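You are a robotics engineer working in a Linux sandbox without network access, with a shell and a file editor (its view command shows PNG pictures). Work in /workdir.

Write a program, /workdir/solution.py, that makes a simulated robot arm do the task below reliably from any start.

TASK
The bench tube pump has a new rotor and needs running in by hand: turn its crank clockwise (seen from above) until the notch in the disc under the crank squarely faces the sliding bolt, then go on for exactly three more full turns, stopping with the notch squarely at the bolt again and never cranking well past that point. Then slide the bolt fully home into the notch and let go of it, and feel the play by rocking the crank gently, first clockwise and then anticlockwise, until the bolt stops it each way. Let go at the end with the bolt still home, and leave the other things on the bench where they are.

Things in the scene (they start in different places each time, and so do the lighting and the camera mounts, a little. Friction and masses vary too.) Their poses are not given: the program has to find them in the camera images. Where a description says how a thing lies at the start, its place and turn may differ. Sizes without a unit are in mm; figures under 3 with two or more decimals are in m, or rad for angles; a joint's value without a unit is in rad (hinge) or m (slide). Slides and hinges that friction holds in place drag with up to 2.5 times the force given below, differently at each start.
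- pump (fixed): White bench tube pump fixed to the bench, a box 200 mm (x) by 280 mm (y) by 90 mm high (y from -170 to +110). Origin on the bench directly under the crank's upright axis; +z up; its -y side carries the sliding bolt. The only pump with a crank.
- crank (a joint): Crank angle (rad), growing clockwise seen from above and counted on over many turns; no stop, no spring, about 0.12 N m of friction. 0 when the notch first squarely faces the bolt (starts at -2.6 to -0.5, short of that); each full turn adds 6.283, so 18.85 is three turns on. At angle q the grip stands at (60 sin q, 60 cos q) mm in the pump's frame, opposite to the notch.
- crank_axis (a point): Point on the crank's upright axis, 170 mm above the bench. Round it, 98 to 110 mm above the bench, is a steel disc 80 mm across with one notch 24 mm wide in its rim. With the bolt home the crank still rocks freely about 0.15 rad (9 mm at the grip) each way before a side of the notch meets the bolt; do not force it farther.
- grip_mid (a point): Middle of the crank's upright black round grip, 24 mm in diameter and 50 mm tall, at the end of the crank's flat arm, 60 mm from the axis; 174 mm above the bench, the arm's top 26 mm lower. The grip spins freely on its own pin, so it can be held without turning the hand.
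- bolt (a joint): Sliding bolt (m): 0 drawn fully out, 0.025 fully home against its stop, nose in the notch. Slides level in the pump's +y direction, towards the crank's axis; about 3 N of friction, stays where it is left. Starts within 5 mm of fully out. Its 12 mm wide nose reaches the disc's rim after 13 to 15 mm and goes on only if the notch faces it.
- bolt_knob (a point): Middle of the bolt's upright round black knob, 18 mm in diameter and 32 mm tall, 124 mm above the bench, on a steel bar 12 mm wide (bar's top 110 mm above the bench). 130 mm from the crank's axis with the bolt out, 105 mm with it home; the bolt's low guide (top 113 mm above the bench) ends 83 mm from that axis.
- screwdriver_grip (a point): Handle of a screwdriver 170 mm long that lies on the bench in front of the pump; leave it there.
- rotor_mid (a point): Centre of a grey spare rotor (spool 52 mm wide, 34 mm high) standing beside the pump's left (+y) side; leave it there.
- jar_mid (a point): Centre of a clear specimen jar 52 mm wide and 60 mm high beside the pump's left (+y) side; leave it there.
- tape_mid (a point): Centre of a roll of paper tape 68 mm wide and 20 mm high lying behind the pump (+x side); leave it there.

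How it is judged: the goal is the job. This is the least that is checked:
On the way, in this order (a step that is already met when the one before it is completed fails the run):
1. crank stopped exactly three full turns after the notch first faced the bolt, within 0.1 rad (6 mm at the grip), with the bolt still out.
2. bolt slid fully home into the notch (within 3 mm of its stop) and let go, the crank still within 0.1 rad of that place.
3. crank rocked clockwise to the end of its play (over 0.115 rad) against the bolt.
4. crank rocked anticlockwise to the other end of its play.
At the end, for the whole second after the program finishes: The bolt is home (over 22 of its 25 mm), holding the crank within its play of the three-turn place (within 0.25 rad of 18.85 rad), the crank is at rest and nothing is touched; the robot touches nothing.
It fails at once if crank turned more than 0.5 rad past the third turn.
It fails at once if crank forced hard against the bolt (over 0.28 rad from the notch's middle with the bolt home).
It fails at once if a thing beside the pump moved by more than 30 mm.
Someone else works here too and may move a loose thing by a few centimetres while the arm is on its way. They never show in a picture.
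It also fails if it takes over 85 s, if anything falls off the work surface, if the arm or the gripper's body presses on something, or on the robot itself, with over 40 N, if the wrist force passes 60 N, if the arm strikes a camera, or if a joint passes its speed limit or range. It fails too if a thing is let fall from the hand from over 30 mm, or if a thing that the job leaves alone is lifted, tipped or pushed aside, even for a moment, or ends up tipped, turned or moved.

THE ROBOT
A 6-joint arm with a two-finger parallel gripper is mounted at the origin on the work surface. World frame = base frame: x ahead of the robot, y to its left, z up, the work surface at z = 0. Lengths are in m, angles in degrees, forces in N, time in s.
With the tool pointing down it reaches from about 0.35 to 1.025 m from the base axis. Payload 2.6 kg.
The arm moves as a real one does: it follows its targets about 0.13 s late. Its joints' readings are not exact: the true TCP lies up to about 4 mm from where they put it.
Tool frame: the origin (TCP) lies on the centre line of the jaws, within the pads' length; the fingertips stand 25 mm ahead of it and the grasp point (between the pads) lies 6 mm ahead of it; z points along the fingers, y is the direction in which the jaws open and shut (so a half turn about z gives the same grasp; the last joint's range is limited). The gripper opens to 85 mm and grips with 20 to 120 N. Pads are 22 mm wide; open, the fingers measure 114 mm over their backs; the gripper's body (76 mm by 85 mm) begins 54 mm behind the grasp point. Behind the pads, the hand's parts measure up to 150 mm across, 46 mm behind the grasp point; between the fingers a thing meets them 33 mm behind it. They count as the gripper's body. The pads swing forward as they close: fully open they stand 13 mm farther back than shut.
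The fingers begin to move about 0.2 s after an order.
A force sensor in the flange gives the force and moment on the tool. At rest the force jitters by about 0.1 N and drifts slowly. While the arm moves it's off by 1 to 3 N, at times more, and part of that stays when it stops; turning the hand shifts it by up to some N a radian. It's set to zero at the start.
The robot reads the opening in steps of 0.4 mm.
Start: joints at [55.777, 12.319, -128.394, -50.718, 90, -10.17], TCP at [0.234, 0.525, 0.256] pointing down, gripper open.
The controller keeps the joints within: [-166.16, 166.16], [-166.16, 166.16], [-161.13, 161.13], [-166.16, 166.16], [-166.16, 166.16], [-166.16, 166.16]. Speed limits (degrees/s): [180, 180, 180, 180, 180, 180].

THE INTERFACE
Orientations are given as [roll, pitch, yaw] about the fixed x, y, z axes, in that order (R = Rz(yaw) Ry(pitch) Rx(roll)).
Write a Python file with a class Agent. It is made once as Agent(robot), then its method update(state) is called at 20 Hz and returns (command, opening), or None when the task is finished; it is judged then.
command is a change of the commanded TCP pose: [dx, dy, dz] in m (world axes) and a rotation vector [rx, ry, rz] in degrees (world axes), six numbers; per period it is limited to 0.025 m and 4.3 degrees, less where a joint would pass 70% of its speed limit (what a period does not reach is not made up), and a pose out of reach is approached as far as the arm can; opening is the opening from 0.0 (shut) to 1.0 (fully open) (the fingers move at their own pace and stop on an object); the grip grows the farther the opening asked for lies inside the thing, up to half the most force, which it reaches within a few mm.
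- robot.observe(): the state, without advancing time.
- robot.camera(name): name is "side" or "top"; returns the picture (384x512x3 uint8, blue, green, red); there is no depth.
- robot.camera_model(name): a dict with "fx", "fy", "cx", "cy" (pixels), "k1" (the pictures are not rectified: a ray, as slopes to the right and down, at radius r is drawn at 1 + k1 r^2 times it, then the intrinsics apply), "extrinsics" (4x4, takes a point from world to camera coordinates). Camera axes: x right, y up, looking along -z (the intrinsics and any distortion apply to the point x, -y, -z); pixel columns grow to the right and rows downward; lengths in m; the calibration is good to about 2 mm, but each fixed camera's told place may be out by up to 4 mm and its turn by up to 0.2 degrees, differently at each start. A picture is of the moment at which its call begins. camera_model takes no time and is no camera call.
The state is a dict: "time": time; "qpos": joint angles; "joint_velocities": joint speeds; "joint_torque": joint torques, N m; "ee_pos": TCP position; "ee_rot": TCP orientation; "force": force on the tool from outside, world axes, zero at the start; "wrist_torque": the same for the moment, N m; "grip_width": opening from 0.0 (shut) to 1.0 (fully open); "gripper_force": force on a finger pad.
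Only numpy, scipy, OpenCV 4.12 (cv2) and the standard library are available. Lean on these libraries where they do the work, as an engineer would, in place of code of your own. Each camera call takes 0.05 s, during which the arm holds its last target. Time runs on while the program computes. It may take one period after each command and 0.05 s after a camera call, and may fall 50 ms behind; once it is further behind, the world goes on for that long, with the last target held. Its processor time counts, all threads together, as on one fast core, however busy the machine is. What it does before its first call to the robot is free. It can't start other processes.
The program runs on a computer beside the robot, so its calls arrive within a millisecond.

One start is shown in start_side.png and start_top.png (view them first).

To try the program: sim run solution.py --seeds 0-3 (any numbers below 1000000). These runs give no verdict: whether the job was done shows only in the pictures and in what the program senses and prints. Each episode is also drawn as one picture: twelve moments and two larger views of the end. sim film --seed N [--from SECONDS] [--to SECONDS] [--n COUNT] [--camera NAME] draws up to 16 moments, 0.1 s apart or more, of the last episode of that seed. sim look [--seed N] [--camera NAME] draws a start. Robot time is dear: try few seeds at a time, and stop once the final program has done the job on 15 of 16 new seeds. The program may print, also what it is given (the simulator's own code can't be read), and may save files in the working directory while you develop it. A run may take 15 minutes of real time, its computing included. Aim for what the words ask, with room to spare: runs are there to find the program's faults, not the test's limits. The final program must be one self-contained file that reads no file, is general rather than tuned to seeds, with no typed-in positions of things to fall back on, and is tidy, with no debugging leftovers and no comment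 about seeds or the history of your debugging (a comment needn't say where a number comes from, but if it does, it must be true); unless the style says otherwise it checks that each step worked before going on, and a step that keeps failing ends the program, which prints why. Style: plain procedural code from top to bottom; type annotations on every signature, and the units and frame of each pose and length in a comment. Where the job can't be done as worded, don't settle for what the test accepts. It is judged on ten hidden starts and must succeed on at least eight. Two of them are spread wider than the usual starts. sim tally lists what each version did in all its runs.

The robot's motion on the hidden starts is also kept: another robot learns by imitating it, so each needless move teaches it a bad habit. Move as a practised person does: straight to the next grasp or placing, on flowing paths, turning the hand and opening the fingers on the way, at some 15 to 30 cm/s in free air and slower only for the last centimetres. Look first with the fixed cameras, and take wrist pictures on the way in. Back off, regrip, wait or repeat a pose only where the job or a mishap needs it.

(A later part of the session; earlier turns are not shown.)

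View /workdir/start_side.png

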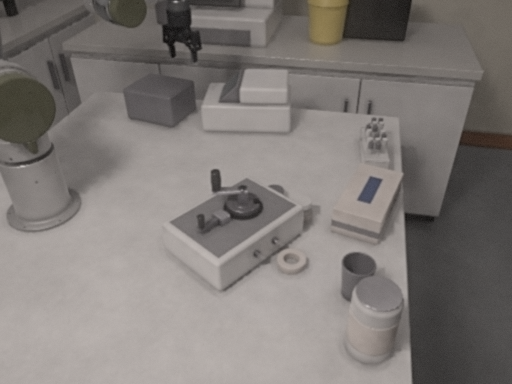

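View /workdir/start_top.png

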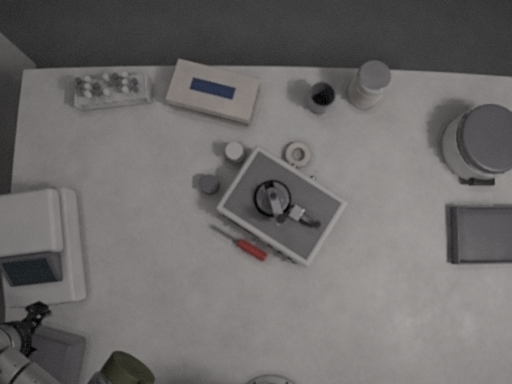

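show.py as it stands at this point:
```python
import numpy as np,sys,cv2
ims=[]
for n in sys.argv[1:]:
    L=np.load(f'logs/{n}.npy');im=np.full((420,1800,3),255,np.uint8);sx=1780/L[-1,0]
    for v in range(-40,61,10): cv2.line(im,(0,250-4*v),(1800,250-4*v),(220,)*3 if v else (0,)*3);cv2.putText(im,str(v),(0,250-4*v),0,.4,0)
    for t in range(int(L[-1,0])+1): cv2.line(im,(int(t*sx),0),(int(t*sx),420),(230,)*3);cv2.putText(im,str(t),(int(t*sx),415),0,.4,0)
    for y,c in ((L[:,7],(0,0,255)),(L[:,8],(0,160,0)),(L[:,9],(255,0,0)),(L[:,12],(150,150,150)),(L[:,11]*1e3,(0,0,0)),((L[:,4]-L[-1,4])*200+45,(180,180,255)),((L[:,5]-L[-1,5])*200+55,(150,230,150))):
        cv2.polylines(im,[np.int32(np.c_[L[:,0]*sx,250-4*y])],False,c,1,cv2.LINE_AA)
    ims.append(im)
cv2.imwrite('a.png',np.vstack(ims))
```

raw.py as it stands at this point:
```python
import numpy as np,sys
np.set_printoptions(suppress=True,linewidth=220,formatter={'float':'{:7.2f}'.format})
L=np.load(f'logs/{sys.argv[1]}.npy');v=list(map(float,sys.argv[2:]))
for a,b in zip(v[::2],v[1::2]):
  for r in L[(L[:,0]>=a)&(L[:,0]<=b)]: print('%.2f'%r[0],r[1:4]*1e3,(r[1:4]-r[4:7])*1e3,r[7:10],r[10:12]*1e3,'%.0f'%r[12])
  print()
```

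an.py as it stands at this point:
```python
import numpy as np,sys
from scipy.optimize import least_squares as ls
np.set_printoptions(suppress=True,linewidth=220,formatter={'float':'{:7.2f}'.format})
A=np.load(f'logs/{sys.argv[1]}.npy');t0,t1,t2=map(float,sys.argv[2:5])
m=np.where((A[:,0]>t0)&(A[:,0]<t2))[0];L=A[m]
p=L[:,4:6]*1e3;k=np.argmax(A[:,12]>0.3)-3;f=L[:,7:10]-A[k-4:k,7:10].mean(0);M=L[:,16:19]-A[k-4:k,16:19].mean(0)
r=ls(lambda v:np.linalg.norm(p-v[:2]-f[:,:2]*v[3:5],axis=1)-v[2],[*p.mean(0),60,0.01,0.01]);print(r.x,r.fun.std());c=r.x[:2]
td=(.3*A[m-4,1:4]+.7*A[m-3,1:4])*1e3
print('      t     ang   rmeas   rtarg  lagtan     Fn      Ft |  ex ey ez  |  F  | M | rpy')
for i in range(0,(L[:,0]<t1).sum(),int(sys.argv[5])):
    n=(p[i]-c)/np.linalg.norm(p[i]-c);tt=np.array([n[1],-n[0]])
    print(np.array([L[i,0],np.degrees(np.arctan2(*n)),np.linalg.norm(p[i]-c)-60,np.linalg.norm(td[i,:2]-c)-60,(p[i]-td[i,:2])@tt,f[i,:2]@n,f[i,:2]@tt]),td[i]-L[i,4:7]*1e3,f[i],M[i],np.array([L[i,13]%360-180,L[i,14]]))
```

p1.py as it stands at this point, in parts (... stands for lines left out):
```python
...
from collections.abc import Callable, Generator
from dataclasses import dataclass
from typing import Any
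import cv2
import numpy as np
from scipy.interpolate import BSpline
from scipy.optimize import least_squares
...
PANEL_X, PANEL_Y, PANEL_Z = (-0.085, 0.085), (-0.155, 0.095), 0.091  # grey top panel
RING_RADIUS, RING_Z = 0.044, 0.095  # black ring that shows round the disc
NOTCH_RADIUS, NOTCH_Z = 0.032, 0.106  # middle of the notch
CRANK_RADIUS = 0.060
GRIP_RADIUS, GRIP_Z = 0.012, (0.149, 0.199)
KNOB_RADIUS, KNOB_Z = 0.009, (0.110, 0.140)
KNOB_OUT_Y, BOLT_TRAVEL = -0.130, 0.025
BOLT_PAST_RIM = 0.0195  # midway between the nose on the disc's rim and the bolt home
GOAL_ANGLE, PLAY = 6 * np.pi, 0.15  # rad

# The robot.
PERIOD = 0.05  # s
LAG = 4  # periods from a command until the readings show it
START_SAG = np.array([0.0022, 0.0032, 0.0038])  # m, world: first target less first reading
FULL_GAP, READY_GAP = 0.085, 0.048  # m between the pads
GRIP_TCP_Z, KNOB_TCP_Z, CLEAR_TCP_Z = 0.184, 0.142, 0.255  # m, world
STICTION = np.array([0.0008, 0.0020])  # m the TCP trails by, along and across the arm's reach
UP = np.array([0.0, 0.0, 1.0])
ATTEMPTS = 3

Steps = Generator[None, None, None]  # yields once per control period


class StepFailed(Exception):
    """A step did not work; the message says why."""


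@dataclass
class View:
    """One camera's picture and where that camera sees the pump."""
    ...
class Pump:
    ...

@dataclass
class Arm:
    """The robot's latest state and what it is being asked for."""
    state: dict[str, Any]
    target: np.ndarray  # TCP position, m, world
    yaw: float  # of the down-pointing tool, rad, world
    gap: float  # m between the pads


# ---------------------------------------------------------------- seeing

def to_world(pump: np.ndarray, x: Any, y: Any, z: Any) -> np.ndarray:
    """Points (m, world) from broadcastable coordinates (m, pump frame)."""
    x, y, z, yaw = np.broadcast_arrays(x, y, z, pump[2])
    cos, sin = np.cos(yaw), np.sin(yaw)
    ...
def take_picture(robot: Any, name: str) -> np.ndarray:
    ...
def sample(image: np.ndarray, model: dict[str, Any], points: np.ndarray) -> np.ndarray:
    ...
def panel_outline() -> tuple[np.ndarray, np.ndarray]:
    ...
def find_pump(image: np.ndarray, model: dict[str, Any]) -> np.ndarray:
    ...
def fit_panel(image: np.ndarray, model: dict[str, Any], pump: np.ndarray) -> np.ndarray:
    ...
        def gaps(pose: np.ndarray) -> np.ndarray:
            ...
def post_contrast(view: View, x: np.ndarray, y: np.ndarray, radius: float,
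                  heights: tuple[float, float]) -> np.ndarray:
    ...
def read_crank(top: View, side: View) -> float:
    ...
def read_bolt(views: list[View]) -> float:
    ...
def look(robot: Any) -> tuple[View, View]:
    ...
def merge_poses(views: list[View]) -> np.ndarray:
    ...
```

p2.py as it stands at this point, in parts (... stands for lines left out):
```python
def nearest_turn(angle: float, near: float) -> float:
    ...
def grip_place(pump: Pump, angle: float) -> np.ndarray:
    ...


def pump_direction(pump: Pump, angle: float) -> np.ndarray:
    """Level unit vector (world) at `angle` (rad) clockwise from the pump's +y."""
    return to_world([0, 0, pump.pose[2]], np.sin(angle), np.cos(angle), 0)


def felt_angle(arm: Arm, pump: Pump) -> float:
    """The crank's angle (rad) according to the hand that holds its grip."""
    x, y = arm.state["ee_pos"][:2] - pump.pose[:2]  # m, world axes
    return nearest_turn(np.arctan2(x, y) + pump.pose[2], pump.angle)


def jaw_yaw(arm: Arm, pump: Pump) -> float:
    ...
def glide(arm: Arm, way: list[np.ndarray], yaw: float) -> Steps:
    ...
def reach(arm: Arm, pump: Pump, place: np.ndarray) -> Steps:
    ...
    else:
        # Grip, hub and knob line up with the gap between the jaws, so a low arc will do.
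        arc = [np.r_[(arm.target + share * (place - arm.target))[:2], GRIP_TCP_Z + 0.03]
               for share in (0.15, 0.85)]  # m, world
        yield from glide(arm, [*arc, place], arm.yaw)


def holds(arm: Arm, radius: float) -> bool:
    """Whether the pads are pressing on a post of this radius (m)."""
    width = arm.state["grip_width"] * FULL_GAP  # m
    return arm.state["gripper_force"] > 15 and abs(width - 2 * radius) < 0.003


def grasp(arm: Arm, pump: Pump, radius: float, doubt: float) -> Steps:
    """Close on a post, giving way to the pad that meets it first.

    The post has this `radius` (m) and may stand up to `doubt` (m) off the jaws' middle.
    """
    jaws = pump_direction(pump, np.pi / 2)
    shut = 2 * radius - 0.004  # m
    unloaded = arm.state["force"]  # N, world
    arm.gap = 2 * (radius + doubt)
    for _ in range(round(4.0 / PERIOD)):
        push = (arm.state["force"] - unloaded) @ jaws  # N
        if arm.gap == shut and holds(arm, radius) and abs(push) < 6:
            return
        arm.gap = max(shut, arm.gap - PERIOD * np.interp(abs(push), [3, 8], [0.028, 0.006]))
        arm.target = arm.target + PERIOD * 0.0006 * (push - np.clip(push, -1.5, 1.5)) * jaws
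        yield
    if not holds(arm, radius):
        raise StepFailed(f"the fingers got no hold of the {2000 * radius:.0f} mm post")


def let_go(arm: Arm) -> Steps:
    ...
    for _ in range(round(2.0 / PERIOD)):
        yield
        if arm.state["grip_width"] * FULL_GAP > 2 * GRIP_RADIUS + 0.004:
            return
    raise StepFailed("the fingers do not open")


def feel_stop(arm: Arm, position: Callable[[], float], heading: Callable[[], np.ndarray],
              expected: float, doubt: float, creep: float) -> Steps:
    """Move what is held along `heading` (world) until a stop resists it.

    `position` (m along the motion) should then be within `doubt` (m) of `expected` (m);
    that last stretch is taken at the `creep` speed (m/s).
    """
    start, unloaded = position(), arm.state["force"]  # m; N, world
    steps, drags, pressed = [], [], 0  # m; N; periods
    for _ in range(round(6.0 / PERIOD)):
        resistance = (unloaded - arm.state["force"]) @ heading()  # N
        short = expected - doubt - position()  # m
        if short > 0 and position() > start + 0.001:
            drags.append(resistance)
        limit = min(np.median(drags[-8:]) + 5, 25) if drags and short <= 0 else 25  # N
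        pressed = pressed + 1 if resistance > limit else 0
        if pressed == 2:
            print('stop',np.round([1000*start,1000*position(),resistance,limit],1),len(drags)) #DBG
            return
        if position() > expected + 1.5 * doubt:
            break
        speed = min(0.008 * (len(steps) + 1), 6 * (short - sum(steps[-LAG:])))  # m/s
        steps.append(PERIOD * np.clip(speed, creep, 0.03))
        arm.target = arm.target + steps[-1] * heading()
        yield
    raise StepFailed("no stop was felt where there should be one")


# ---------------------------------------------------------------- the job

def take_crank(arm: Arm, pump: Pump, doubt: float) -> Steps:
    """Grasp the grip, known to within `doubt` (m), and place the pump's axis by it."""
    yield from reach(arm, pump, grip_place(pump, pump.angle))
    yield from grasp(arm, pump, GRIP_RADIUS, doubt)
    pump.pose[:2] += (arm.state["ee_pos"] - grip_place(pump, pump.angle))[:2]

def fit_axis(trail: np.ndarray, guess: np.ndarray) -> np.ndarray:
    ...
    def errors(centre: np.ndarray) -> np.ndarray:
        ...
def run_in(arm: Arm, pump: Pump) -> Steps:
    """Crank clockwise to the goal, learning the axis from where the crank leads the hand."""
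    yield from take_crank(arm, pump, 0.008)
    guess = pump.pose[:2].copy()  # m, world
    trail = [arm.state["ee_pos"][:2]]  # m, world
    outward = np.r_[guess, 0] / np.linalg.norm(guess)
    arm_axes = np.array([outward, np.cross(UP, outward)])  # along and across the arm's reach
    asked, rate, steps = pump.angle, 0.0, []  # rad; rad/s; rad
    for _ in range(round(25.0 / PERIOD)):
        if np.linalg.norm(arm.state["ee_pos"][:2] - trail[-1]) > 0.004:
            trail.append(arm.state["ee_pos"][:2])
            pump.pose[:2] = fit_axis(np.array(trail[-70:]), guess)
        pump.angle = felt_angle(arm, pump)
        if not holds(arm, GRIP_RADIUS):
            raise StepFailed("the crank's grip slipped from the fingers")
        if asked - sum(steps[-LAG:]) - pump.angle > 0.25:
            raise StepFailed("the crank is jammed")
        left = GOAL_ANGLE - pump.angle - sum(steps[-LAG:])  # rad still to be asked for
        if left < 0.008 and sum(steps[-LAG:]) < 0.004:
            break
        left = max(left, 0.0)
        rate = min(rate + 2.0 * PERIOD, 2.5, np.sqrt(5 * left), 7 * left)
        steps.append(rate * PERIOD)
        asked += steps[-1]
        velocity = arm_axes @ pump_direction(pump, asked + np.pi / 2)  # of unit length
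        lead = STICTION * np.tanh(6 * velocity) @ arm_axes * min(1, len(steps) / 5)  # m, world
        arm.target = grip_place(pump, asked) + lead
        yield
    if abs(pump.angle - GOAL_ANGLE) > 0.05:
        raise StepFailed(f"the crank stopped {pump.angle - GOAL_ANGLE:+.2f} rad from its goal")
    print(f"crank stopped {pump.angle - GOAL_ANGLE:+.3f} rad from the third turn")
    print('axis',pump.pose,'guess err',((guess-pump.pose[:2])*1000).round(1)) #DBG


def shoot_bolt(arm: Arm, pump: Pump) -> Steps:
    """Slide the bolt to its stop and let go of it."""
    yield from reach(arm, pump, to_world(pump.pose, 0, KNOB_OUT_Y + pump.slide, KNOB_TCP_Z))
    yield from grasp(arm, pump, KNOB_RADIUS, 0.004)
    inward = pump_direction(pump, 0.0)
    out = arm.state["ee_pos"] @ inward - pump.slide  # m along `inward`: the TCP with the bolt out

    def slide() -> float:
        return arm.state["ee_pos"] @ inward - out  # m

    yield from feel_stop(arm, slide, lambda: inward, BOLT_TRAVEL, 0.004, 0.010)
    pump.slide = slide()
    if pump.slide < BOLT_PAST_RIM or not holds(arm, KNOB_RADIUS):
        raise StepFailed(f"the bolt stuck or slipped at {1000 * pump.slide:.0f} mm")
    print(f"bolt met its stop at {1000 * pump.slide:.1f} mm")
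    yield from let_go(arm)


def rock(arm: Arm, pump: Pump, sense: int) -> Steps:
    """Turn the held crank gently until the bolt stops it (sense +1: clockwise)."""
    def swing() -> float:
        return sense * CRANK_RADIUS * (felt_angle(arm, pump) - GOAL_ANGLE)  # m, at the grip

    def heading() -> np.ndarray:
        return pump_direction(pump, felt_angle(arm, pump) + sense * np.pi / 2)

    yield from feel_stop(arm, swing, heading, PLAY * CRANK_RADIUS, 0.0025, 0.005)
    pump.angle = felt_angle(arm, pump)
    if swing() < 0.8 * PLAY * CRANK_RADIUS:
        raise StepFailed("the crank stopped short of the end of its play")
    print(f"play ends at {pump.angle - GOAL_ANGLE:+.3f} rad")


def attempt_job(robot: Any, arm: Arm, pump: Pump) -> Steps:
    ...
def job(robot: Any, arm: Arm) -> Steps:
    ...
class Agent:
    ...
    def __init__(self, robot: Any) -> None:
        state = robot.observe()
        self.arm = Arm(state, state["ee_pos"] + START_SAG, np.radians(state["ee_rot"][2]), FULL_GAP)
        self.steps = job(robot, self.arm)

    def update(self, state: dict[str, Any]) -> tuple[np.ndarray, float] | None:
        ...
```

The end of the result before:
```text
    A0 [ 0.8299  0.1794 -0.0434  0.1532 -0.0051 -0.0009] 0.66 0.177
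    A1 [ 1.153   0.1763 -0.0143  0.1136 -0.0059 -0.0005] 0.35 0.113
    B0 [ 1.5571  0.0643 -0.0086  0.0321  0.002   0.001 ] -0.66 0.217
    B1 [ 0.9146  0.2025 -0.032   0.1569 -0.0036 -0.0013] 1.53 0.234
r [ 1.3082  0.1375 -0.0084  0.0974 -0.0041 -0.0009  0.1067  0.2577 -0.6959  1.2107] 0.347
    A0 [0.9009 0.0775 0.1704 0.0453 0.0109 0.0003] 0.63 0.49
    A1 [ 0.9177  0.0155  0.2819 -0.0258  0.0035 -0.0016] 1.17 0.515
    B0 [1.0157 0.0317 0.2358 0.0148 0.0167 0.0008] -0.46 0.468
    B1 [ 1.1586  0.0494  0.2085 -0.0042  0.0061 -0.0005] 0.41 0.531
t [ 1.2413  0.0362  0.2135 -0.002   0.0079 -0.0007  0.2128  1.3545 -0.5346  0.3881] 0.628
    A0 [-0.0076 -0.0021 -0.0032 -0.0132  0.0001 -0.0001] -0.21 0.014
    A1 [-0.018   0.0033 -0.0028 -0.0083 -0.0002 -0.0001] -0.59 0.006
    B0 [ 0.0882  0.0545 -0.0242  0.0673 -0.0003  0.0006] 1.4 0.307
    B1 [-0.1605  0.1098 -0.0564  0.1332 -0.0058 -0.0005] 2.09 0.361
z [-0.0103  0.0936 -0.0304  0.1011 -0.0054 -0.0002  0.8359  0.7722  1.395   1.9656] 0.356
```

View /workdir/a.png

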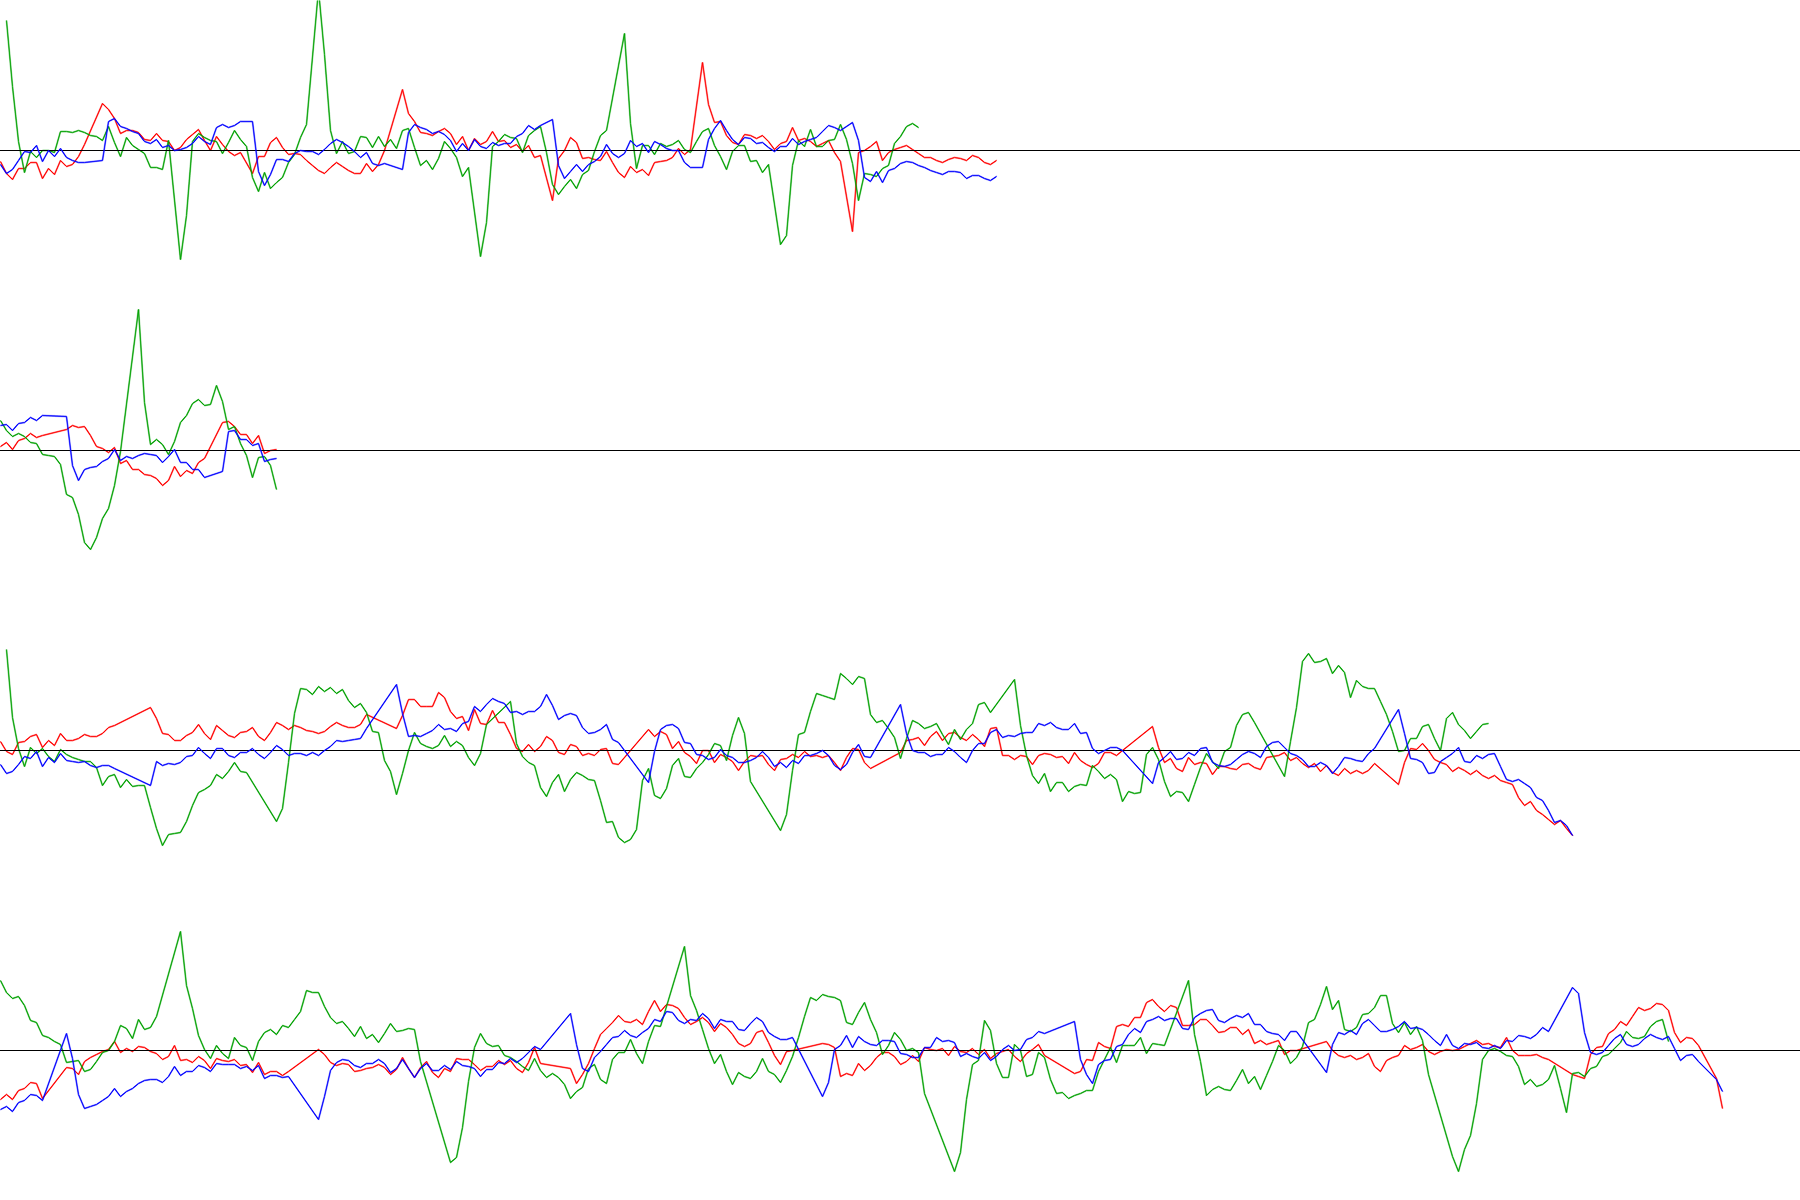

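```bash
cd /workdir; python3 - <<'E'
s=open('p1.py').read()
s=s.replace('''STICTION = np.array([0.0008, 0.0020])  # m the TCP trails by, along and across the arm's reach
UP = np.array([0.0, 0.0, 1.0])
ATTEMPTS = 3
''','''UP = np.array([0.0, 0.0, 1.0])
ATTEMPTS = 3

# How the TCP strays from its target, in reach axes: out from the base, to the left, up.
DEAD_BAND = 1e-3 * np.array([[1.15, 0, 0], [0, 1.3, 0], [-0.15, 0, 0]])  # m per sense of travel
COMPLIANCE = 1e-3 * np.array([[0.16, 0, 0.12], [0, 0.22, 0], [0.12, 0, 0.14]])  # m/N
''')
s=s.replace('''    gap: float  # m between the pads
''','''    gap: float  # m between the pads
    unloaded: np.ndarray  # force reading before the latest grasp, N, world
''')
open('p1.py','w').write(s)
s=open('p2.py').read()
s=s.replace('''def holds(''','''def load(arm: Arm) -> np.ndarray:
    """The force (N, world) that the held thing puts on the hand."""
    return arm.state["force"] - arm.unloaded


def holds(''')
s=s.replace('''    unloaded = arm.state["force"]  # N, world
    arm.gap = 2''','''    arm.unloaded = arm.state["force"]
    arm.gap = 2''')
s=s.replace('''    for _ in range(round(4.0 / PERIOD)):
        push = (arm.state["force"] - unloaded) @ jaws  # N
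''','''    for period in range(round(4.0 / PERIOD)):
        if period <= LAG:  # the fingers have not begun to move yet
            arm.unloaded = (arm.unloaded + arm.state["force"]) / 2
        push = load(arm) @ jaws  # N
''')
a=s.index("def feel_stop");b=s.index("# ---------------------------------------------------------------- the job")
s=s[:a]+'''def feel_stop(arm: Arm, position: Callable[[], float], heading: Callable[[], np.ndarray],
              window: tuple[float, float], creep: float) -> Steps:
    """Move what is held along `heading` (world) until a stop resists it.

    The stop is expected while `position` is within `window` (both m along the motion);
    that stretch is taken at the `creep` speed (m/s).
    """
    start = position()  # m
    steps, drags, pressed = [], [], 0  # m; N; periods
    for _ in range(round(6.0 / PERIOD)):
        resistance = -load(arm) @ heading()  # N
        short = window[0] - position()  # m
        if short > 0 and position() > start + 0.001:
            drags.append(resistance)
        limit = np.median(drags[-8:]) + 4 if drags and short <= 0 else 20  # N
        pressed = pressed + 1 if resistance > limit else 0
        if pressed == 2 and short > 0:
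            raise StepFailed(f"blocked {1000 * short:.0f} mm or more short of the stop")
        if pressed == 2:
            print('stop',np.round([1000*start,1000*position(),resistance,limit],1),len(drags)) #DBG
            return
        if position() > window[1]:
            break
        speed = min(0.008 * (len(steps) + 1), 8 * (short - sum(steps[-LAG:])))  # m/s
        steps.append(PERIOD * np.clip(speed, creep, 0.035))
        arm.target = arm.target + steps[-1] * heading()
        yield
    raise StepFailed("no stop was felt where there should be one")


'''+s[b:]
s=s.replace('''    outward = np.r_[guess, 0] / np.linalg.norm(guess)
    arm_axes = np.array([outward, np.cross(UP, outward)])  # along and across the arm's reach
''','''    aims = [arm.target] * LAG  # m, world: past targets without the dead band
    bias, drag = arm.target - grip_place(pump, pump.angle), 0.0  # m, world; N
''')
a=s.index("        velocity = arm_axes");b=s.index("        yield\n",a)
s=s[:a]+'''
        # The arm is stiff, so the target allows for its bias, its give and its dead band.
        place, ahead = grip_place(pump, asked), pump_direction(pump, asked + np.pi / 2)  # world
        axes = reach_axes(place)
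        give = axes @ COMPLIANCE @ axes.T  # m/N, world
        stray = (aims[-LAG] + aims[1 - LAG]) / 2 - arm.state["ee_pos"]  # m, world
        stray[2] += arm.state["ee_pos"][2] - GRIP_TCP_Z  # the height is held where it was grasped
        bias += 0.15 * (stray + give @ load(arm) - bias)
        drag += 0.15 * (-load(arm) @ pump_direction(pump, pump.angle + np.pi / 2) - drag)
        aims.append(place + bias + np.clip(drag, 0, 7) * give @ ahead)
        arm.target = aims[-1] + axes @ DEAD_BAND @ np.tanh(20 * ahead @ axes)
'''+s[b:]
s=s.replace("rate + 2.0 * PERIOD, 2.5,","rate + 1.5 * PERIOD, 2.0,")
s=s.replace('''        if asked - sum(steps[-LAG:]) - pump.angle > 0.25:''','''        if drag > 15:''')
s=s.replace('''def felt_angle''','''def reach_axes(place: np.ndarray) -> np.ndarray:
    """The reach axes at `place` (m, world), as columns in the world frame."""
    outward = np.r_[place[:2], 0] / np.linalg.norm(place[:2])
    return np.column_stack([outward, np.cross(UP, outward), UP])


def felt_angle''')
s=s.replace("BOLT_TRAVEL, 0.004, 0.010)","(0.021, 0.032), 0.010)")
s=s.replace('''    if pump.slide < BOLT_PAST_RIM or not holds(arm, KNOB_RADIUS):
        raise StepFailed(f"the bolt stuck or slipped at {1000 * pump.slide:.0f} mm")''','''    if not holds(arm, KNOB_RADIUS):
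        raise StepFailed("the bolt's knob slipped from the fingers")''')
s=s.replace("PLAY * CRANK_RADIUS, 0.0025, 0.005)","(0.0077, 0.013), 0.004)")
s=s.replace('''    if swing() < 0.8 * PLAY * CRANK_RADIUS:
        raise StepFailed("the crank stopped short of the end of its play")
''','')
s=s.replace('''        self.arm = Arm(state, state["ee_pos"] + START_SAG, np.radians(state["ee_rot"][2]), FULL_GAP)''','''        self.arm = Arm(state, state["ee_pos"] + START_SAG, np.radians(state["ee_rot"][2]),
                       FULL_GAP, state["force"])''')
open('p2.py','w').write(s)
E
cat p1.py p2.py logw.py > dev.py; sim run dev.py --seeds 0-1; cp logs/952733.npy logs/C0.npy; cp logs/6a468e.npy logs/C1.npy;python3 show.py C0 C1
```

View /workdir/a.png

```text
seed 0: ran (28.3 s)
  peaks (forces smoothed over 0.04 s; joint_speed as a share of its limit): {'wrist_N': 21.12, 'joint_speed': 0.18}
  printed:
    seen Pump(pose=array([ 0.66676267, -0.03992366, -0.42723387]), angle=-0.8923889803847711, slide=0.005250000000000008)
    crank stopped -0.005 rad from the third turn
    axis [ 0.66183785 -0.0414297  -0.42723387] guess err [4.3 1.8]
    stop [ 5.3 25.8 12.8 10.7] 15
    bolt met its stop at 25.8 mm
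    stop [-0.3  9.5  9.7  8.8] 15
    play ends at +0.159 rad
    stop [-9.5 10.7 10.   8.5] 21
    play ends at -0.178 rad
    bolt seen 0.026250000000000027
    ID 952733
seed 1: ran (28.6 s)
  peaks (forces smoothed over 0.04 s; joint_speed as a share of its limit): {'wrist_N': 21.93, 'joint_speed': 0.37}
  printed:
    seen Pump(pose=array([0.54068881, 0.03024243, 0.33407272]), angle=-1.972388980384748, slide=0.0025000000000000057)
    crank stopped -0.004 rad from the third turn
    axis [0.53913926 0.02881286 0.33407272] guess err [ 0.8 -0.6]
    stop [ 2.5 25.6 11.   8.7] 17
    bolt met its stop at 25.6 mm
    stop [-0.2  9.3 11.5  9.4] 13
    play ends at +0.154 rad
    stop [-9.3 10.8 11.   9.1] 20
    play ends at -0.179 rad
    bolt seen 0.026500000000000027
    ID 6a468e
seed 0 drawn, picture: /workdir/pics/film_31_0.png
seed 1 drawn, picture: /workdir/pics/film_31_1.png
2 run
```

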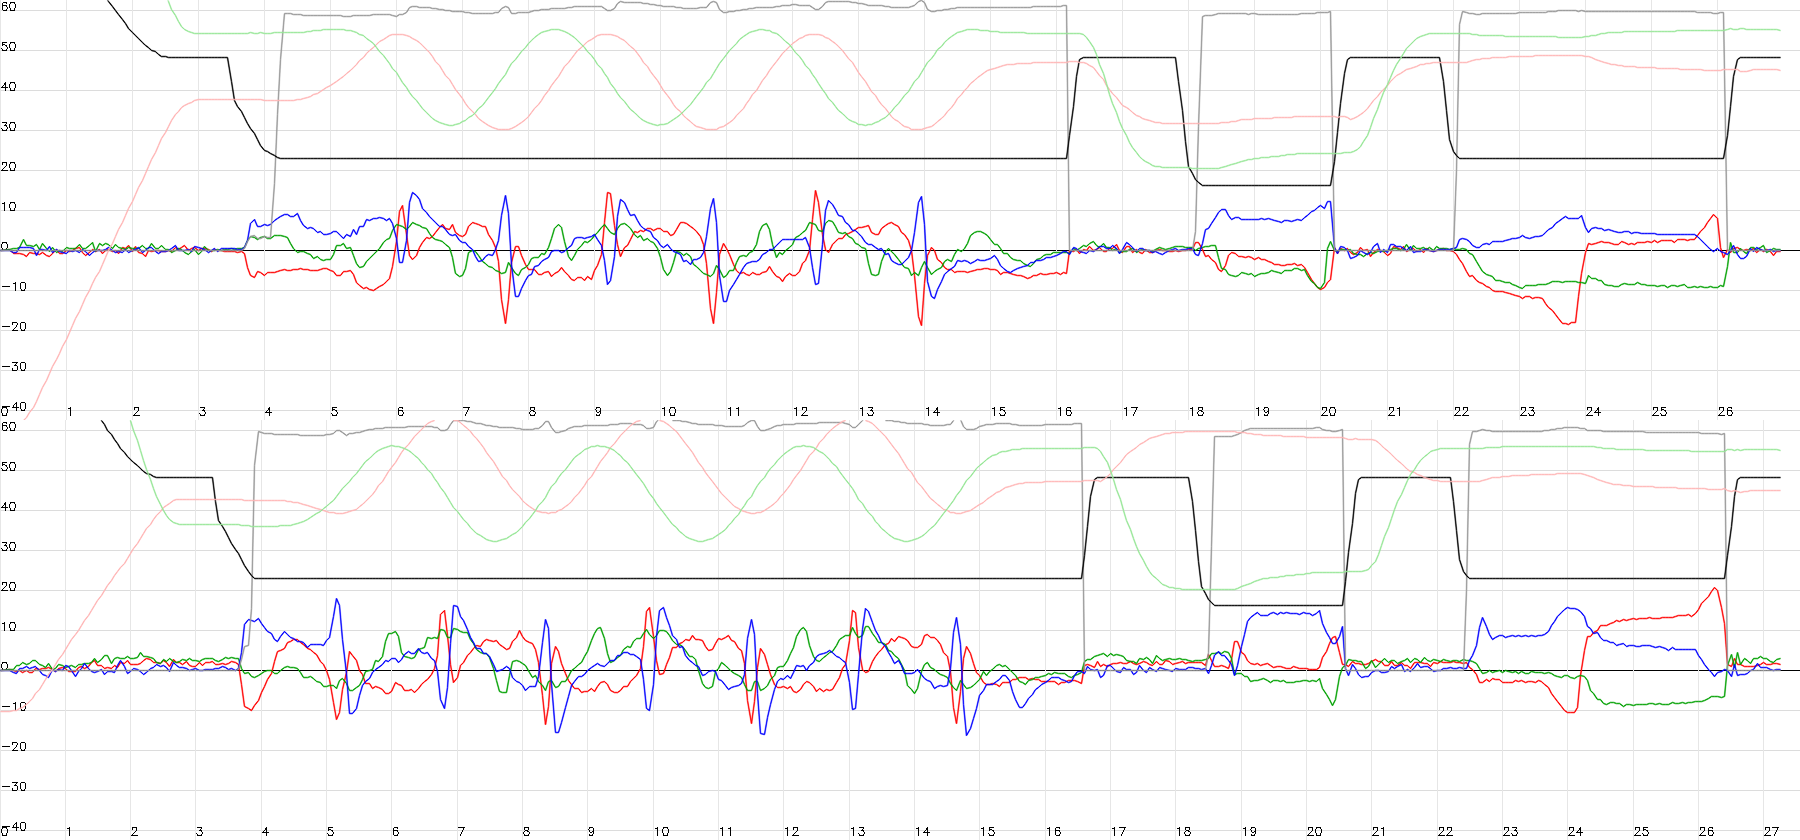

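View /workdir/pics/film_31_0.png

```bash
cd /workdir; python3 raw.py C0 15.1 18.3; python3 -c "
import numpy as np
for n in ('C0','C1'):
    L=np.load(f'logs/{n}.npy');print((L[80:330:15,[3,6]].T*1e3).round(1)); print(np.diff(L[:,0])[1:].max())"; python3 an.py C1 9.5 12 15 1
```

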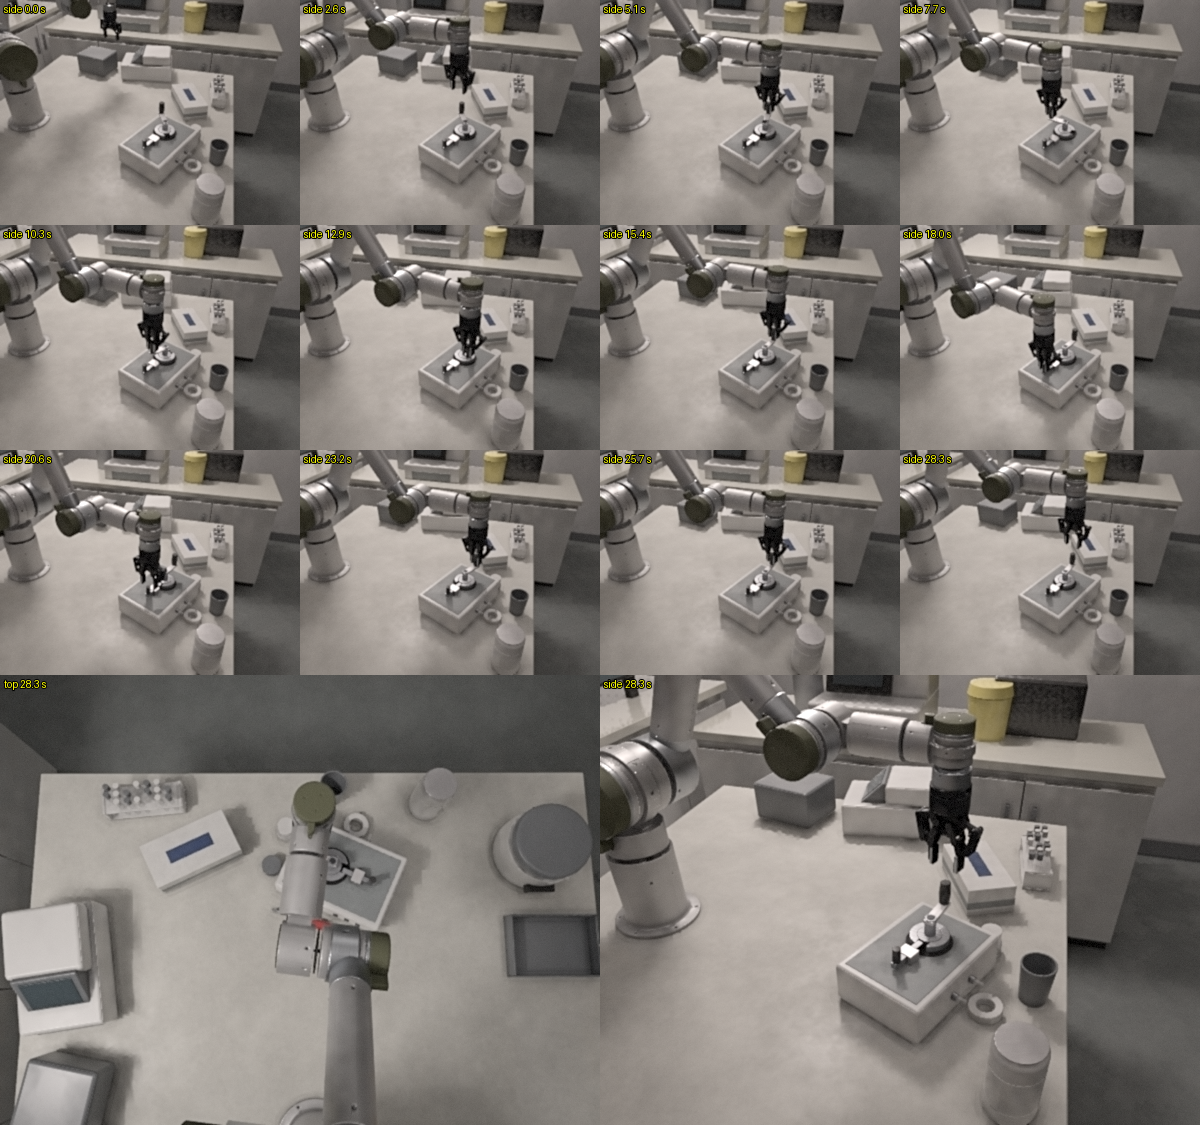

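```text
15.10 [ 685.17   14.27  186.53] [   4.65   -1.19    2.09] [  -5.02    1.50   -2.33] [  20.00   22.77] 61
15.15 [ 685.67   13.99  186.45] [   4.11   -1.16    2.00] [  -6.10    0.41   -3.89] [  20.00   22.77] 61
15.20 [ 686.01   13.73  186.35] [   3.57   -1.14    1.88] [  -5.72   -0.86   -4.53] [  20.00   22.77] 61
15.25 [ 686.24   13.52  186.24] [   3.03   -1.10    1.77] [  -5.66   -0.92   -5.37] [  20.00   22.77] 61
15.30 [ 686.43   13.29  186.13] [   2.63   -1.12    1.66] [  -5.86   -1.84   -5.57] [  20.00   22.77] 61
15.35 [ 686.64   13.04  186.02] [   2.39   -1.22    1.56] [  -6.17   -2.44   -5.07] [  20.00   22.77] 61
15.40 [ 686.83   12.79  185.92] [   2.23   -1.35    1.47] [  -6.48   -2.52   -4.73] [  20.00   22.77] 61
15.45 [ 686.99   12.56  185.83] [   2.11   -1.47    1.38] [  -6.37   -2.51   -4.27] [  20.00   22.77] 61
15.50 [ 687.10   12.33  185.74] [   1.95   -1.61    1.29] [  -6.71   -3.29   -4.01] [  20.00   22.77] 61
15.55 [ 687.16   12.11  185.64] [   1.77   -1.74    1.20] [  -7.01   -3.75   -3.94] [  20.00   22.77] 61
15.60 [ 687.22   11.88  185.55] [   1.62   -1.89    1.12] [  -6.92   -4.02   -3.12] [  20.00   22.77] 61
15.65 [ 687.27   11.69  185.47] [   1.50   -1.98    1.05] [  -6.27   -3.37   -3.16] [  20.00   22.77] 61
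15.70 [ 687.33   11.54  185.41] [   1.38   -2.03    0.99] [  -6.34   -2.33   -2.55] [  20.00   22.77] 61
15.75 [ 687.37   11.40  185.34] [   1.30   -2.10    0.93] [  -5.88   -2.19   -2.65] [  20.00   22.77] 61
15.80 [ 687.39   11.28  185.29] [   1.20   -2.15    0.87] [  -6.05   -1.49   -2.37] [  20.00   22.77] 61
15.85 [ 687.40   11.18  185.24] [   1.12   -2.20    0.82] [  -6.10   -1.20   -1.88] [  20.00   22.77] 61
15.90 [ 687.41   11.08  185.19] [   1.04   -2.25    0.77] [  -5.82   -1.08   -1.89] [  20.00   22.77] 61
15.95 [ 686.44   13.28  184.41] [   0.00    0.00    0.00] [  -5.78   -0.52   -1.57] [  48.00   22.77] 61
16.00 [ 686.44   13.28  184.41] [  -0.05    0.03    0.00] [  -5.58   -0.55   -1.30] [  48.00   22.77] 61
16.05 [ 686.44   13.28  184.41] [  -0.07    0.03    0.01] [  -6.05   -0.64   -1.00] [  48.00   22.77] 61
16.10 [ 686.44   13.28  184.41] [  -0.10    0.04    0.01] [  -5.52   -0.56   -0.27] [  48.00   22.77] 61
16.15 [ 686.44   13.28  184.41] [  -0.12    0.05    0.01] [  -5.91   -0.70   -0.45] [  48.00   22.77] 61
16.20 [ 686.08   12.51  185.28] [  -0.99   -0.93    0.61] [  -0.03   -0.79   -1.22] [  48.00   28.65] 0
16.25 [ 685.09   10.32  187.39] [  -2.28   -3.18    1.91] [  -0.42    0.26    0.54] [  48.00   35.99] 0
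16.30 [ 683.32    6.42  190.35] [  -4.02   -7.06    5.14] [   0.18   -0.10    0.32] [  48.00   43.34] 0
16.35 [ 680.69    0.61  193.67] [  -6.20  -12.78    9.09] [  -0.98    0.43   -0.31] [  48.00   47.75] 0
16.40 [ 677.13   -7.23  196.91] [  -9.69  -19.52   11.62] [   0.04    1.07   -0.73] [  48.00   48.11] 0
16.45 [ 672.66  -17.10  199.74] [ -12.77  -25.87   12.15] [  -0.06    0.84   -1.00] [  48.00   48.11] 0
16.50 [ 667.28  -28.96  201.85] [ -15.75  -32.28   10.75] [   0.85    1.50   -0.21] [  48.00   48.11] 0
16.55 [ 661.52  -41.67  202.90] [ -18.10  -37.70    8.01] [  -0.04    2.01   -0.26] [  48.00   48.11] 0
16.60 [ 655.74  -54.42  202.87] [ -19.63  -40.92    4.33] [   0.10    1.18    0.24] [  48.00   48.11] 0
16.65 [ 650.08  -66.90  201.83] [ -20.33  -41.93    0.35] [   0.59    0.70    0.89] [  48.00   48.11] 0
16.70 [ 644.76  -78.63  199.94] [ -19.80  -41.34   -2.86] [  -0.27    1.51    0.81] [  48.00   48.11] 0
16.75 [ 639.81  -89.54  197.31] [ -18.32  -39.75   -5.15] [  -0.46    0.71    0.42] [  48.00   48.11] 0
16.80 [ 635.26  -99.59  194.04] [ -17.08  -37.26   -7.66] [   0.46    0.74    0.49] [  48.00   48.11] 0
16.85 [ 631.10 -108.75  190.22] [ -15.98  -34.30  -10.30] [   0.26   -0.16    1.05] [  48.00   48.11] 0
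16.90 [ 627.36 -117.00  185.95] [ -14.72  -31.27  -12.43] [   1.37    0.32    0.42] [  48.00   48.11] 0
16.95 [ 624.05 -124.31  181.33] [ -13.07  -28.12  -14.39] [  -0.06   -0.74   -0.94] [  48.00   48.11] 0
17.00 [ 621.15 -130.69  176.49] [ -11.93  -24.78  -17.80] [  -0.72   -0.33    0.14] [  48.00   48.11] 0
17.05 [ 618.68 -136.15  171.56] [ -11.63  -21.46  -21.05] [   0.83   -0.45    1.90] [  48.00   48.11] 0
17.10 [ 616.61 -140.72  166.66] [ -10.38  -18.24  -21.70] [   0.97    0.07    1.31] [  48.00   48.11] 0
17.15 [ 614.91 -144.47  161.94] [  -8.46  -15.31  -20.77] [  -0.67    0.41    0.53] [  48.00   48.11] 0
17.20 [ 613.54 -147.48  157.53] [  -6.94  -12.60  -19.93] [   0.15   -0.67   -0.26] [  48.00   48.11] 0
17.25 [ 612.47 -149.83  153.53] [  -5.85  -10.01  -19.09] [  -0.52   -0.07    0.39] [  48.00   48.11] 0
17.30 [ 611.66 -151.63  150.03] [  -4.92   -7.65  -17.76] [  -0.94    0.17    0.37] [  48.00   48.11] 0
17.35 [ 611.05 -152.97  147.12] [  -4.02   -5.79  -15.64] [   0.08   -0.22   -0.03] [  48.00   48.11] 0
17.40 [ 610.63 -153.91  144.83] [  -2.95   -4.39  -12.80] [  -0.73   -0.03   -0.14] [  48.00   48.11] 0
17.45 [ 610.34 -154.53  143.21] [  -2.01   -3.25   -9.84] [  -0.69   -0.29   -0.65] [  48.00   48.11] 0
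17.50 [ 610.20 -154.85  142.33] [  -1.30   -2.28   -6.97] [  -0.19    0.09   -0.37] [  48.00   48.11] 0
17.55 [ 610.15 -154.97  142.00] [  -0.79   -1.47   -4.39] [   0.02    0.65   -0.85] [  48.00   48.11] 0
17.60 [ 610.15 -154.97  142.00] [  -0.40   -0.85   -2.27] [  -0.25    0.31   -1.03] [  24.60   48.11] 0
17.65 [ 610.15 -154.97  142.00] [  -0.18   -0.50   -0.97] [  -0.17    0.14   -0.72] [  23.20   48.11] 0
17.70 [ 610.15 -154.97  142.00] [  -0.15   -0.34   -0.41] [  -0.35    0.36   -0.10] [  21.80   48.11] 0
17.75 [ 610.15 -154.97  142.00] [  -0.26   -0.27   -0.37] [  -0.34    0.52    0.03] [  20.40   48.11] 0
17.80 [ 610.15 -154.97  142.00] [  -0.38   -0.23   -0.52] [  -0.19    0.86    0.41] [  19.00   48.11] 0
17.85 [ 610.15 -154.97  142.00] [  -0.43   -0.20   -0.61] [  -0.29    0.75   -0.19] [  17.60   42.24] 0
17.90 [ 610.15 -154.97  142.00] [  -0.36   -0.20   -0.54] [  -0.23    0.79    0.17] [  16.20   34.89] 0
17.95 [ 610.15 -154.97  142.00] [  -0.28   -0.19   -0.49] [  -0.20    0.72    0.15] [  14.80   27.18] 0
18.00 [ 610.15 -154.97  142.00] [  -0.25   -0.16   -0.48] [   0.04    0.74    0.47] [  14.00   20.93] 0
18.05 [ 610.15 -154.97  142.00] [  -0.21   -0.12   -0.46] [   0.06    0.50    0.42] [  14.00   19.10] 0
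18.10 [ 610.17 -154.97  142.00] [  -0.35   -0.04   -0.53] [   1.81   -0.08   -1.24] [  14.00   17.63] 5
18.15 [ 610.37 -154.52  142.00] [  -0.14    0.41   -0.65] [   2.00    0.29   -1.27] [  14.00   16.89] 31
18.20 [ 610.70 -153.79  142.00] [   0.17    1.17   -0.70] [   0.11    0.72    1.52] [  14.00   16.16] 58
18.25 [ 611.20 -152.70  142.00] [   0.64    2.29   -0.64] [  -1.67    0.95    5.19] [  14.00   16.16] 59
18.30 [ 611.86 -151.24  142.00] [   1.29    3.75   -0.63] [  -1.35    0.87    5.49] [  14.00   16.16] 59

[[184.  185.1 185.6 186.3 187.3 187.4 186.7 186.5 187.4 187.9 186.9 186.5
  187.3 187.7 187.  186.  184.4]
 [184.1 184.3 184.3 184.2 184.4 184.6 184.4 184.2 184.4 184.4 184.4 184.5
  184.4 184.4 184.5 184.5 184.4]]
0.05000000000000071
[[184.3 186.3 186.6 186.6 187.1 187.7 187.4 187.  187.1 187.8 187.9 187.1
  187.  187.7 187.8 187.  185.8]
 [184.5 184.6 184.7 184.6 184.5 184.7 184.8 184.6 184.4 184.7 184.7 184.6
  184.8 184.6 184.6 184.7 184.7]]
0.05000000000000071
[ 539.11   28.84   59.89   -0.02   -0.05] 0.03929618103967642
      t     ang   rmeas   rtarg  lagtan     Fn      Ft |  ex ey ez  |  F  | M | rpy
[   9.55   44.19   -0.11    1.90   -3.52   -2.31   -5.71] [   3.85   -1.09    2.40] [  -5.70    2.33    3.77] [   0.13    1.30   -0.00] [   0.11   -0.15]
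[   9.60   49.85   -0.11    1.92   -3.51   -2.32   -6.10] [   3.73   -1.44    2.36] [  -5.71    3.16    3.81] [   0.30    1.19   -0.00] [   0.08   -0.17]
[   9.65   55.50   -0.11    1.95   -3.49   -1.97   -4.98] [   3.59   -1.76    2.31] [  -4.44    2.99    3.32] [   0.47    1.05    0.00] [   0.06   -0.18]
[   9.70   61.15   -0.11    2.01   -3.47   -1.11   -5.48] [   3.45   -2.06    2.28] [  -3.62    4.26    3.27] [   0.62    0.87    0.01] [   0.04   -0.20]
[   9.75   66.81   -0.12    2.07   -3.44   -0.61   -5.81] [   3.28   -2.33    2.25] [  -2.86    5.10    2.92] [   0.76    0.62    0.00] [   0.01   -0.22]
[   9.80   72.47   -0.13    2.12   -3.39    0.49   -5.12] [   3.08   -2.58    2.19] [  -1.07    5.03    2.16] [   0.88    0.28    0.01] [  -0.01   -0.23]
[   9.85   78.06   -0.26    2.12   -3.42    5.67   -5.36] [   2.94   -2.87    2.11] [   4.44    6.42   -2.82] [   1.09   -0.85    0.01] [  -0.06   -0.26]
[   9.90   83.58   -0.46    1.28   -3.47   13.91   -5.79] [   2.02   -3.26    2.10] [  13.17    7.31  -10.25] [   1.25   -2.75    0.01] [  -0.12   -0.30]
[   9.95   89.57   -0.44    0.32   -3.17   14.20   -5.98] [   0.71   -3.16    2.21] [  14.16    6.09  -10.73] [   0.98   -2.87   -0.01] [  -0.12   -0.29]
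[  10.00   95.95   -0.20    0.13   -2.54    6.31   -5.90] [   0.01   -2.55    2.31] [   6.88    5.22   -4.21] [   0.76   -1.17   -0.00] [  -0.07   -0.24]
[  10.05  101.75    0.01    0.29   -2.49   -0.36   -6.02] [  -0.28   -2.48    2.41] [   0.87    5.97    7.90] [   0.90    0.17   -0.01] [  -0.05   -0.25]
[  10.10  107.15    0.13    0.47   -2.83   -4.64   -6.06] [  -0.57   -2.78    2.47] [  -2.65    7.16   14.29] [   1.18    0.86   -0.00] [  -0.05   -0.28]
[  10.15  112.68    0.13    0.54   -2.98   -4.95   -5.79] [  -0.84   -2.88    2.42] [  -2.34    7.25   15.13] [   1.24    0.72   -0.00] [  -0.07   -0.28]
[  10.20  118.33    0.08    0.58   -2.95   -3.38   -6.05] [  -1.02   -2.81    2.44] [  -0.10    6.93   12.66] [   1.12    0.24   -0.00] [  -0.07   -0.27]
[  10.25  124.07    0.04    0.62   -2.82   -2.00   -5.87] [  -1.15   -2.62    2.54] [   1.63    5.98   10.52] [   1.00   -0.14   -0.01] [  -0.07   -0.27]
[  10.30  129.87    0.01    0.65   -2.62    0.24   -6.08] [  -1.23   -2.39    2.64] [   4.08    4.51    8.02] [   0.82   -0.47   -0.00] [  -0.05   -0.26]
[  10.35  135.68   -0.02    0.67   -2.42    0.28   -5.59] [  -1.28   -2.15    2.73] [   4.20    3.71    7.07] [   0.69   -0.69   -0.01] [  -0.03   -0.25]
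[  10.40  141.50   -0.05    0.67   -2.21    0.37   -6.14] [  -1.31   -1.91    2.80] [   5.04    3.53    5.12] [   0.54   -0.85   -0.01] [  -0.01   -0.25]
[  10.45  147.32   -0.08    0.68   -2.01    0.26   -6.11] [  -1.30   -1.69    2.87] [   5.28    3.09    5.48] [   0.42   -0.96   -0.01] [   0.01   -0.25]
[  10.50  153.13   -0.10    0.66   -1.81    0.87   -6.46] [  -1.28   -1.48    2.94] [   6.15    2.15    3.09] [   0.29   -1.05   -0.00] [   0.03   -0.24]
[  10.55  158.93   -0.12    0.61   -1.63    1.44   -5.69] [  -1.26   -1.25    2.98] [   5.83    0.70    1.98] [   0.15   -1.12   -0.01] [   0.05   -0.24]
[  10.60  164.73   -0.15    0.54   -1.45    1.15   -7.06] [  -1.22   -1.03    3.02] [   7.12    0.75    1.27] [   0.02   -1.16   -0.01] [   0.07   -0.23]
[  10.65  170.53   -0.18    0.45   -1.29    1.20   -6.06] [  -1.17   -0.82    3.06] [   6.18   -0.18    0.69] [  -0.12   -1.19   -0.01] [   0.09   -0.22]
[  10.70  176.30   -0.28    0.28   -1.17    3.30   -5.80] [  -1.13   -0.62    3.07] [   6.00   -2.92    0.30] [  -0.61   -1.24   -0.01] [   0.14   -0.17]
[  10.75 -177.88   -0.42   -1.12   -1.00    5.86   -6.03] [  -0.97    0.74    3.06] [   5.81   -6.07   -1.80] [  -1.31   -1.19   -0.01] [   0.21   -0.08]
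[  10.80 -172.01   -0.50   -2.20   -1.03    6.46   -5.39] [  -0.78    1.83    3.08] [   4.44   -7.14   -1.71] [  -1.56   -1.06   -0.01] [   0.29    0.01]
[  10.85 -166.14   -0.52   -2.40   -1.11    6.41   -5.10] [  -0.62    2.10    3.11] [   3.42   -7.44   -0.76] [  -1.63   -0.90   -0.01] [   0.33    0.04]
[  10.90 -160.35   -0.47   -2.30   -1.24    5.33   -5.85] [  -0.55    2.15    3.10] [   3.71   -6.99   -0.61] [  -1.44   -0.82   -0.01] [   0.33    0.01]
[  10.95 -154.72   -0.30   -2.14   -1.51    0.65   -5.84] [  -0.57    2.32    3.09] [   5.00   -3.08   -0.90] [  -0.73   -1.05    0.00] [   0.28   -0.09]
[  11.00 -149.20   -0.17   -1.98   -1.84   -1.18   -6.59] [  -0.64    2.51    3.08] [   6.26   -2.36   -2.82] [  -0.29   -1.35   -0.01] [   0.24   -0.15]
[  11.05 -143.58   -0.13   -1.85   -2.05   -2.81   -5.46] [  -0.61    2.63    3.08] [   6.06   -0.98   -3.10] [  -0.19   -1.47   -0.00] [   0.24   -0.17]
[  11.10 -137.99   -0.11   -1.81   -2.35   -3.25   -5.85] [  -0.57    2.88    3.10] [   6.52   -1.50   -4.43] [  -0.27   -1.52    0.00] [   0.26   -0.17]
[  11.15 -132.35   -0.10   -1.80   -2.66   -3.60   -6.44] [  -0.49    3.15    3.12] [   7.00   -2.33   -5.33] [  -0.40   -1.48   -0.01] [   0.28   -0.16]
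[  11.20 -126.71   -0.10   -1.76   -2.99   -2.82   -5.85] [  -0.39    3.44    3.14] [   5.76   -3.01   -4.77] [  -0.57   -1.39    0.00] [   0.31   -0.14]
[  11.25 -121.06   -0.10   -1.68   -3.33   -3.04   -6.02] [  -0.29    3.71    3.17] [   5.70   -3.59   -4.66] [  -0.74   -1.22   -0.00] [   0.34   -0.11]
[  11.30 -115.42   -0.10   -1.55   -3.66   -1.79   -5.33] [  -0.16    3.98    3.19] [   3.90   -4.04   -4.40] [  -0.89   -1.02   -0.01] [   0.37   -0.09]
[  11.35 -109.79   -0.11   -1.37   -3.98   -1.53   -5.46] [  -0.03    4.22    3.22] [   3.29   -4.62   -3.90] [  -1.03   -0.75   -0.00] [   0.40   -0.07]
[  11.40 -104.19   -0.14   -1.18   -4.31    1.56   -6.29] [   0.11    4.47    3.28] [   0.03   -6.48   -1.71] [  -1.19   -0.13   -0.01] [   0.43   -0.04]
[  11.45  -98.78   -0.33   -1.25   -4.77   10.33   -6.28] [   0.37    4.89    3.36] [  -9.25   -7.79    7.30] [  -1.44    1.83   -0.02] [   0.50    0.04]
[  11.50  -93.35   -0.42   -2.36   -5.26   15.39   -6.93] [   1.86    5.37    3.26] [ -14.96   -7.82   12.15] [  -1.40    2.95   -0.03] [   0.56    0.13]
[  11.55  -86.94   -0.25   -2.64   -4.93    9.17   -6.06] [   2.86    4.78    3.17] [  -9.48   -5.56    8.43] [  -1.03    1.78   -0.01] [   0.51    0.07]
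[  11.60  -81.01   -0.01   -2.26   -5.06   -0.02   -5.62] [   3.23    4.61    3.06] [  -0.86   -5.56   -6.31] [  -1.09   -0.22    0.01] [   0.47    0.05]
[  11.65  -75.52    0.11   -1.77   -5.63   -5.73   -6.71] [   3.49    4.92    3.02] [   3.87   -7.93  -16.34] [  -1.32   -1.09    0.00] [   0.46    0.09]
[  11.70  -69.97    0.09   -1.34   -6.06   -4.71   -6.16] [   3.72    5.10    3.11] [   2.32   -7.40  -16.75] [  -1.35   -0.84    0.00] [   0.48    0.09]
[  11.75  -64.33    0.03   -0.96   -6.29   -2.70   -5.93] [   3.91    5.09    3.12] [  -0.13   -6.51  -12.44] [  -1.20   -0.18    0.01] [   0.48    0.09]
[  11.80  -58.57   -0.01   -0.58   -6.29   -0.39   -5.71] [   4.05    4.90    3.02] [  -2.64   -5.07   -9.25] [  -0.98    0.35   -0.00] [   0.46    0.07]
[  11.85  -52.75   -0.07   -0.20   -6.18    1.59   -6.34] [   4.10    4.65    2.88] [  -5.10   -4.08   -5.32] [  -0.73    0.78   -0.01] [   0.43    0.06]
[  11.90  -46.89   -0.10    0.18   -6.03    2.80   -5.69] [   4.14    4.39    2.79] [  -5.93   -2.24   -3.40] [  -0.52    1.02   -0.01] [   0.40    0.04]
[  11.95  -41.02   -0.14    0.56   -5.85    2.41   -5.74] [   4.14    4.16    2.72] [  -5.92   -1.95   -2.66] [  -0.33    1.15   -0.01] [   0.37    0.02]
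```

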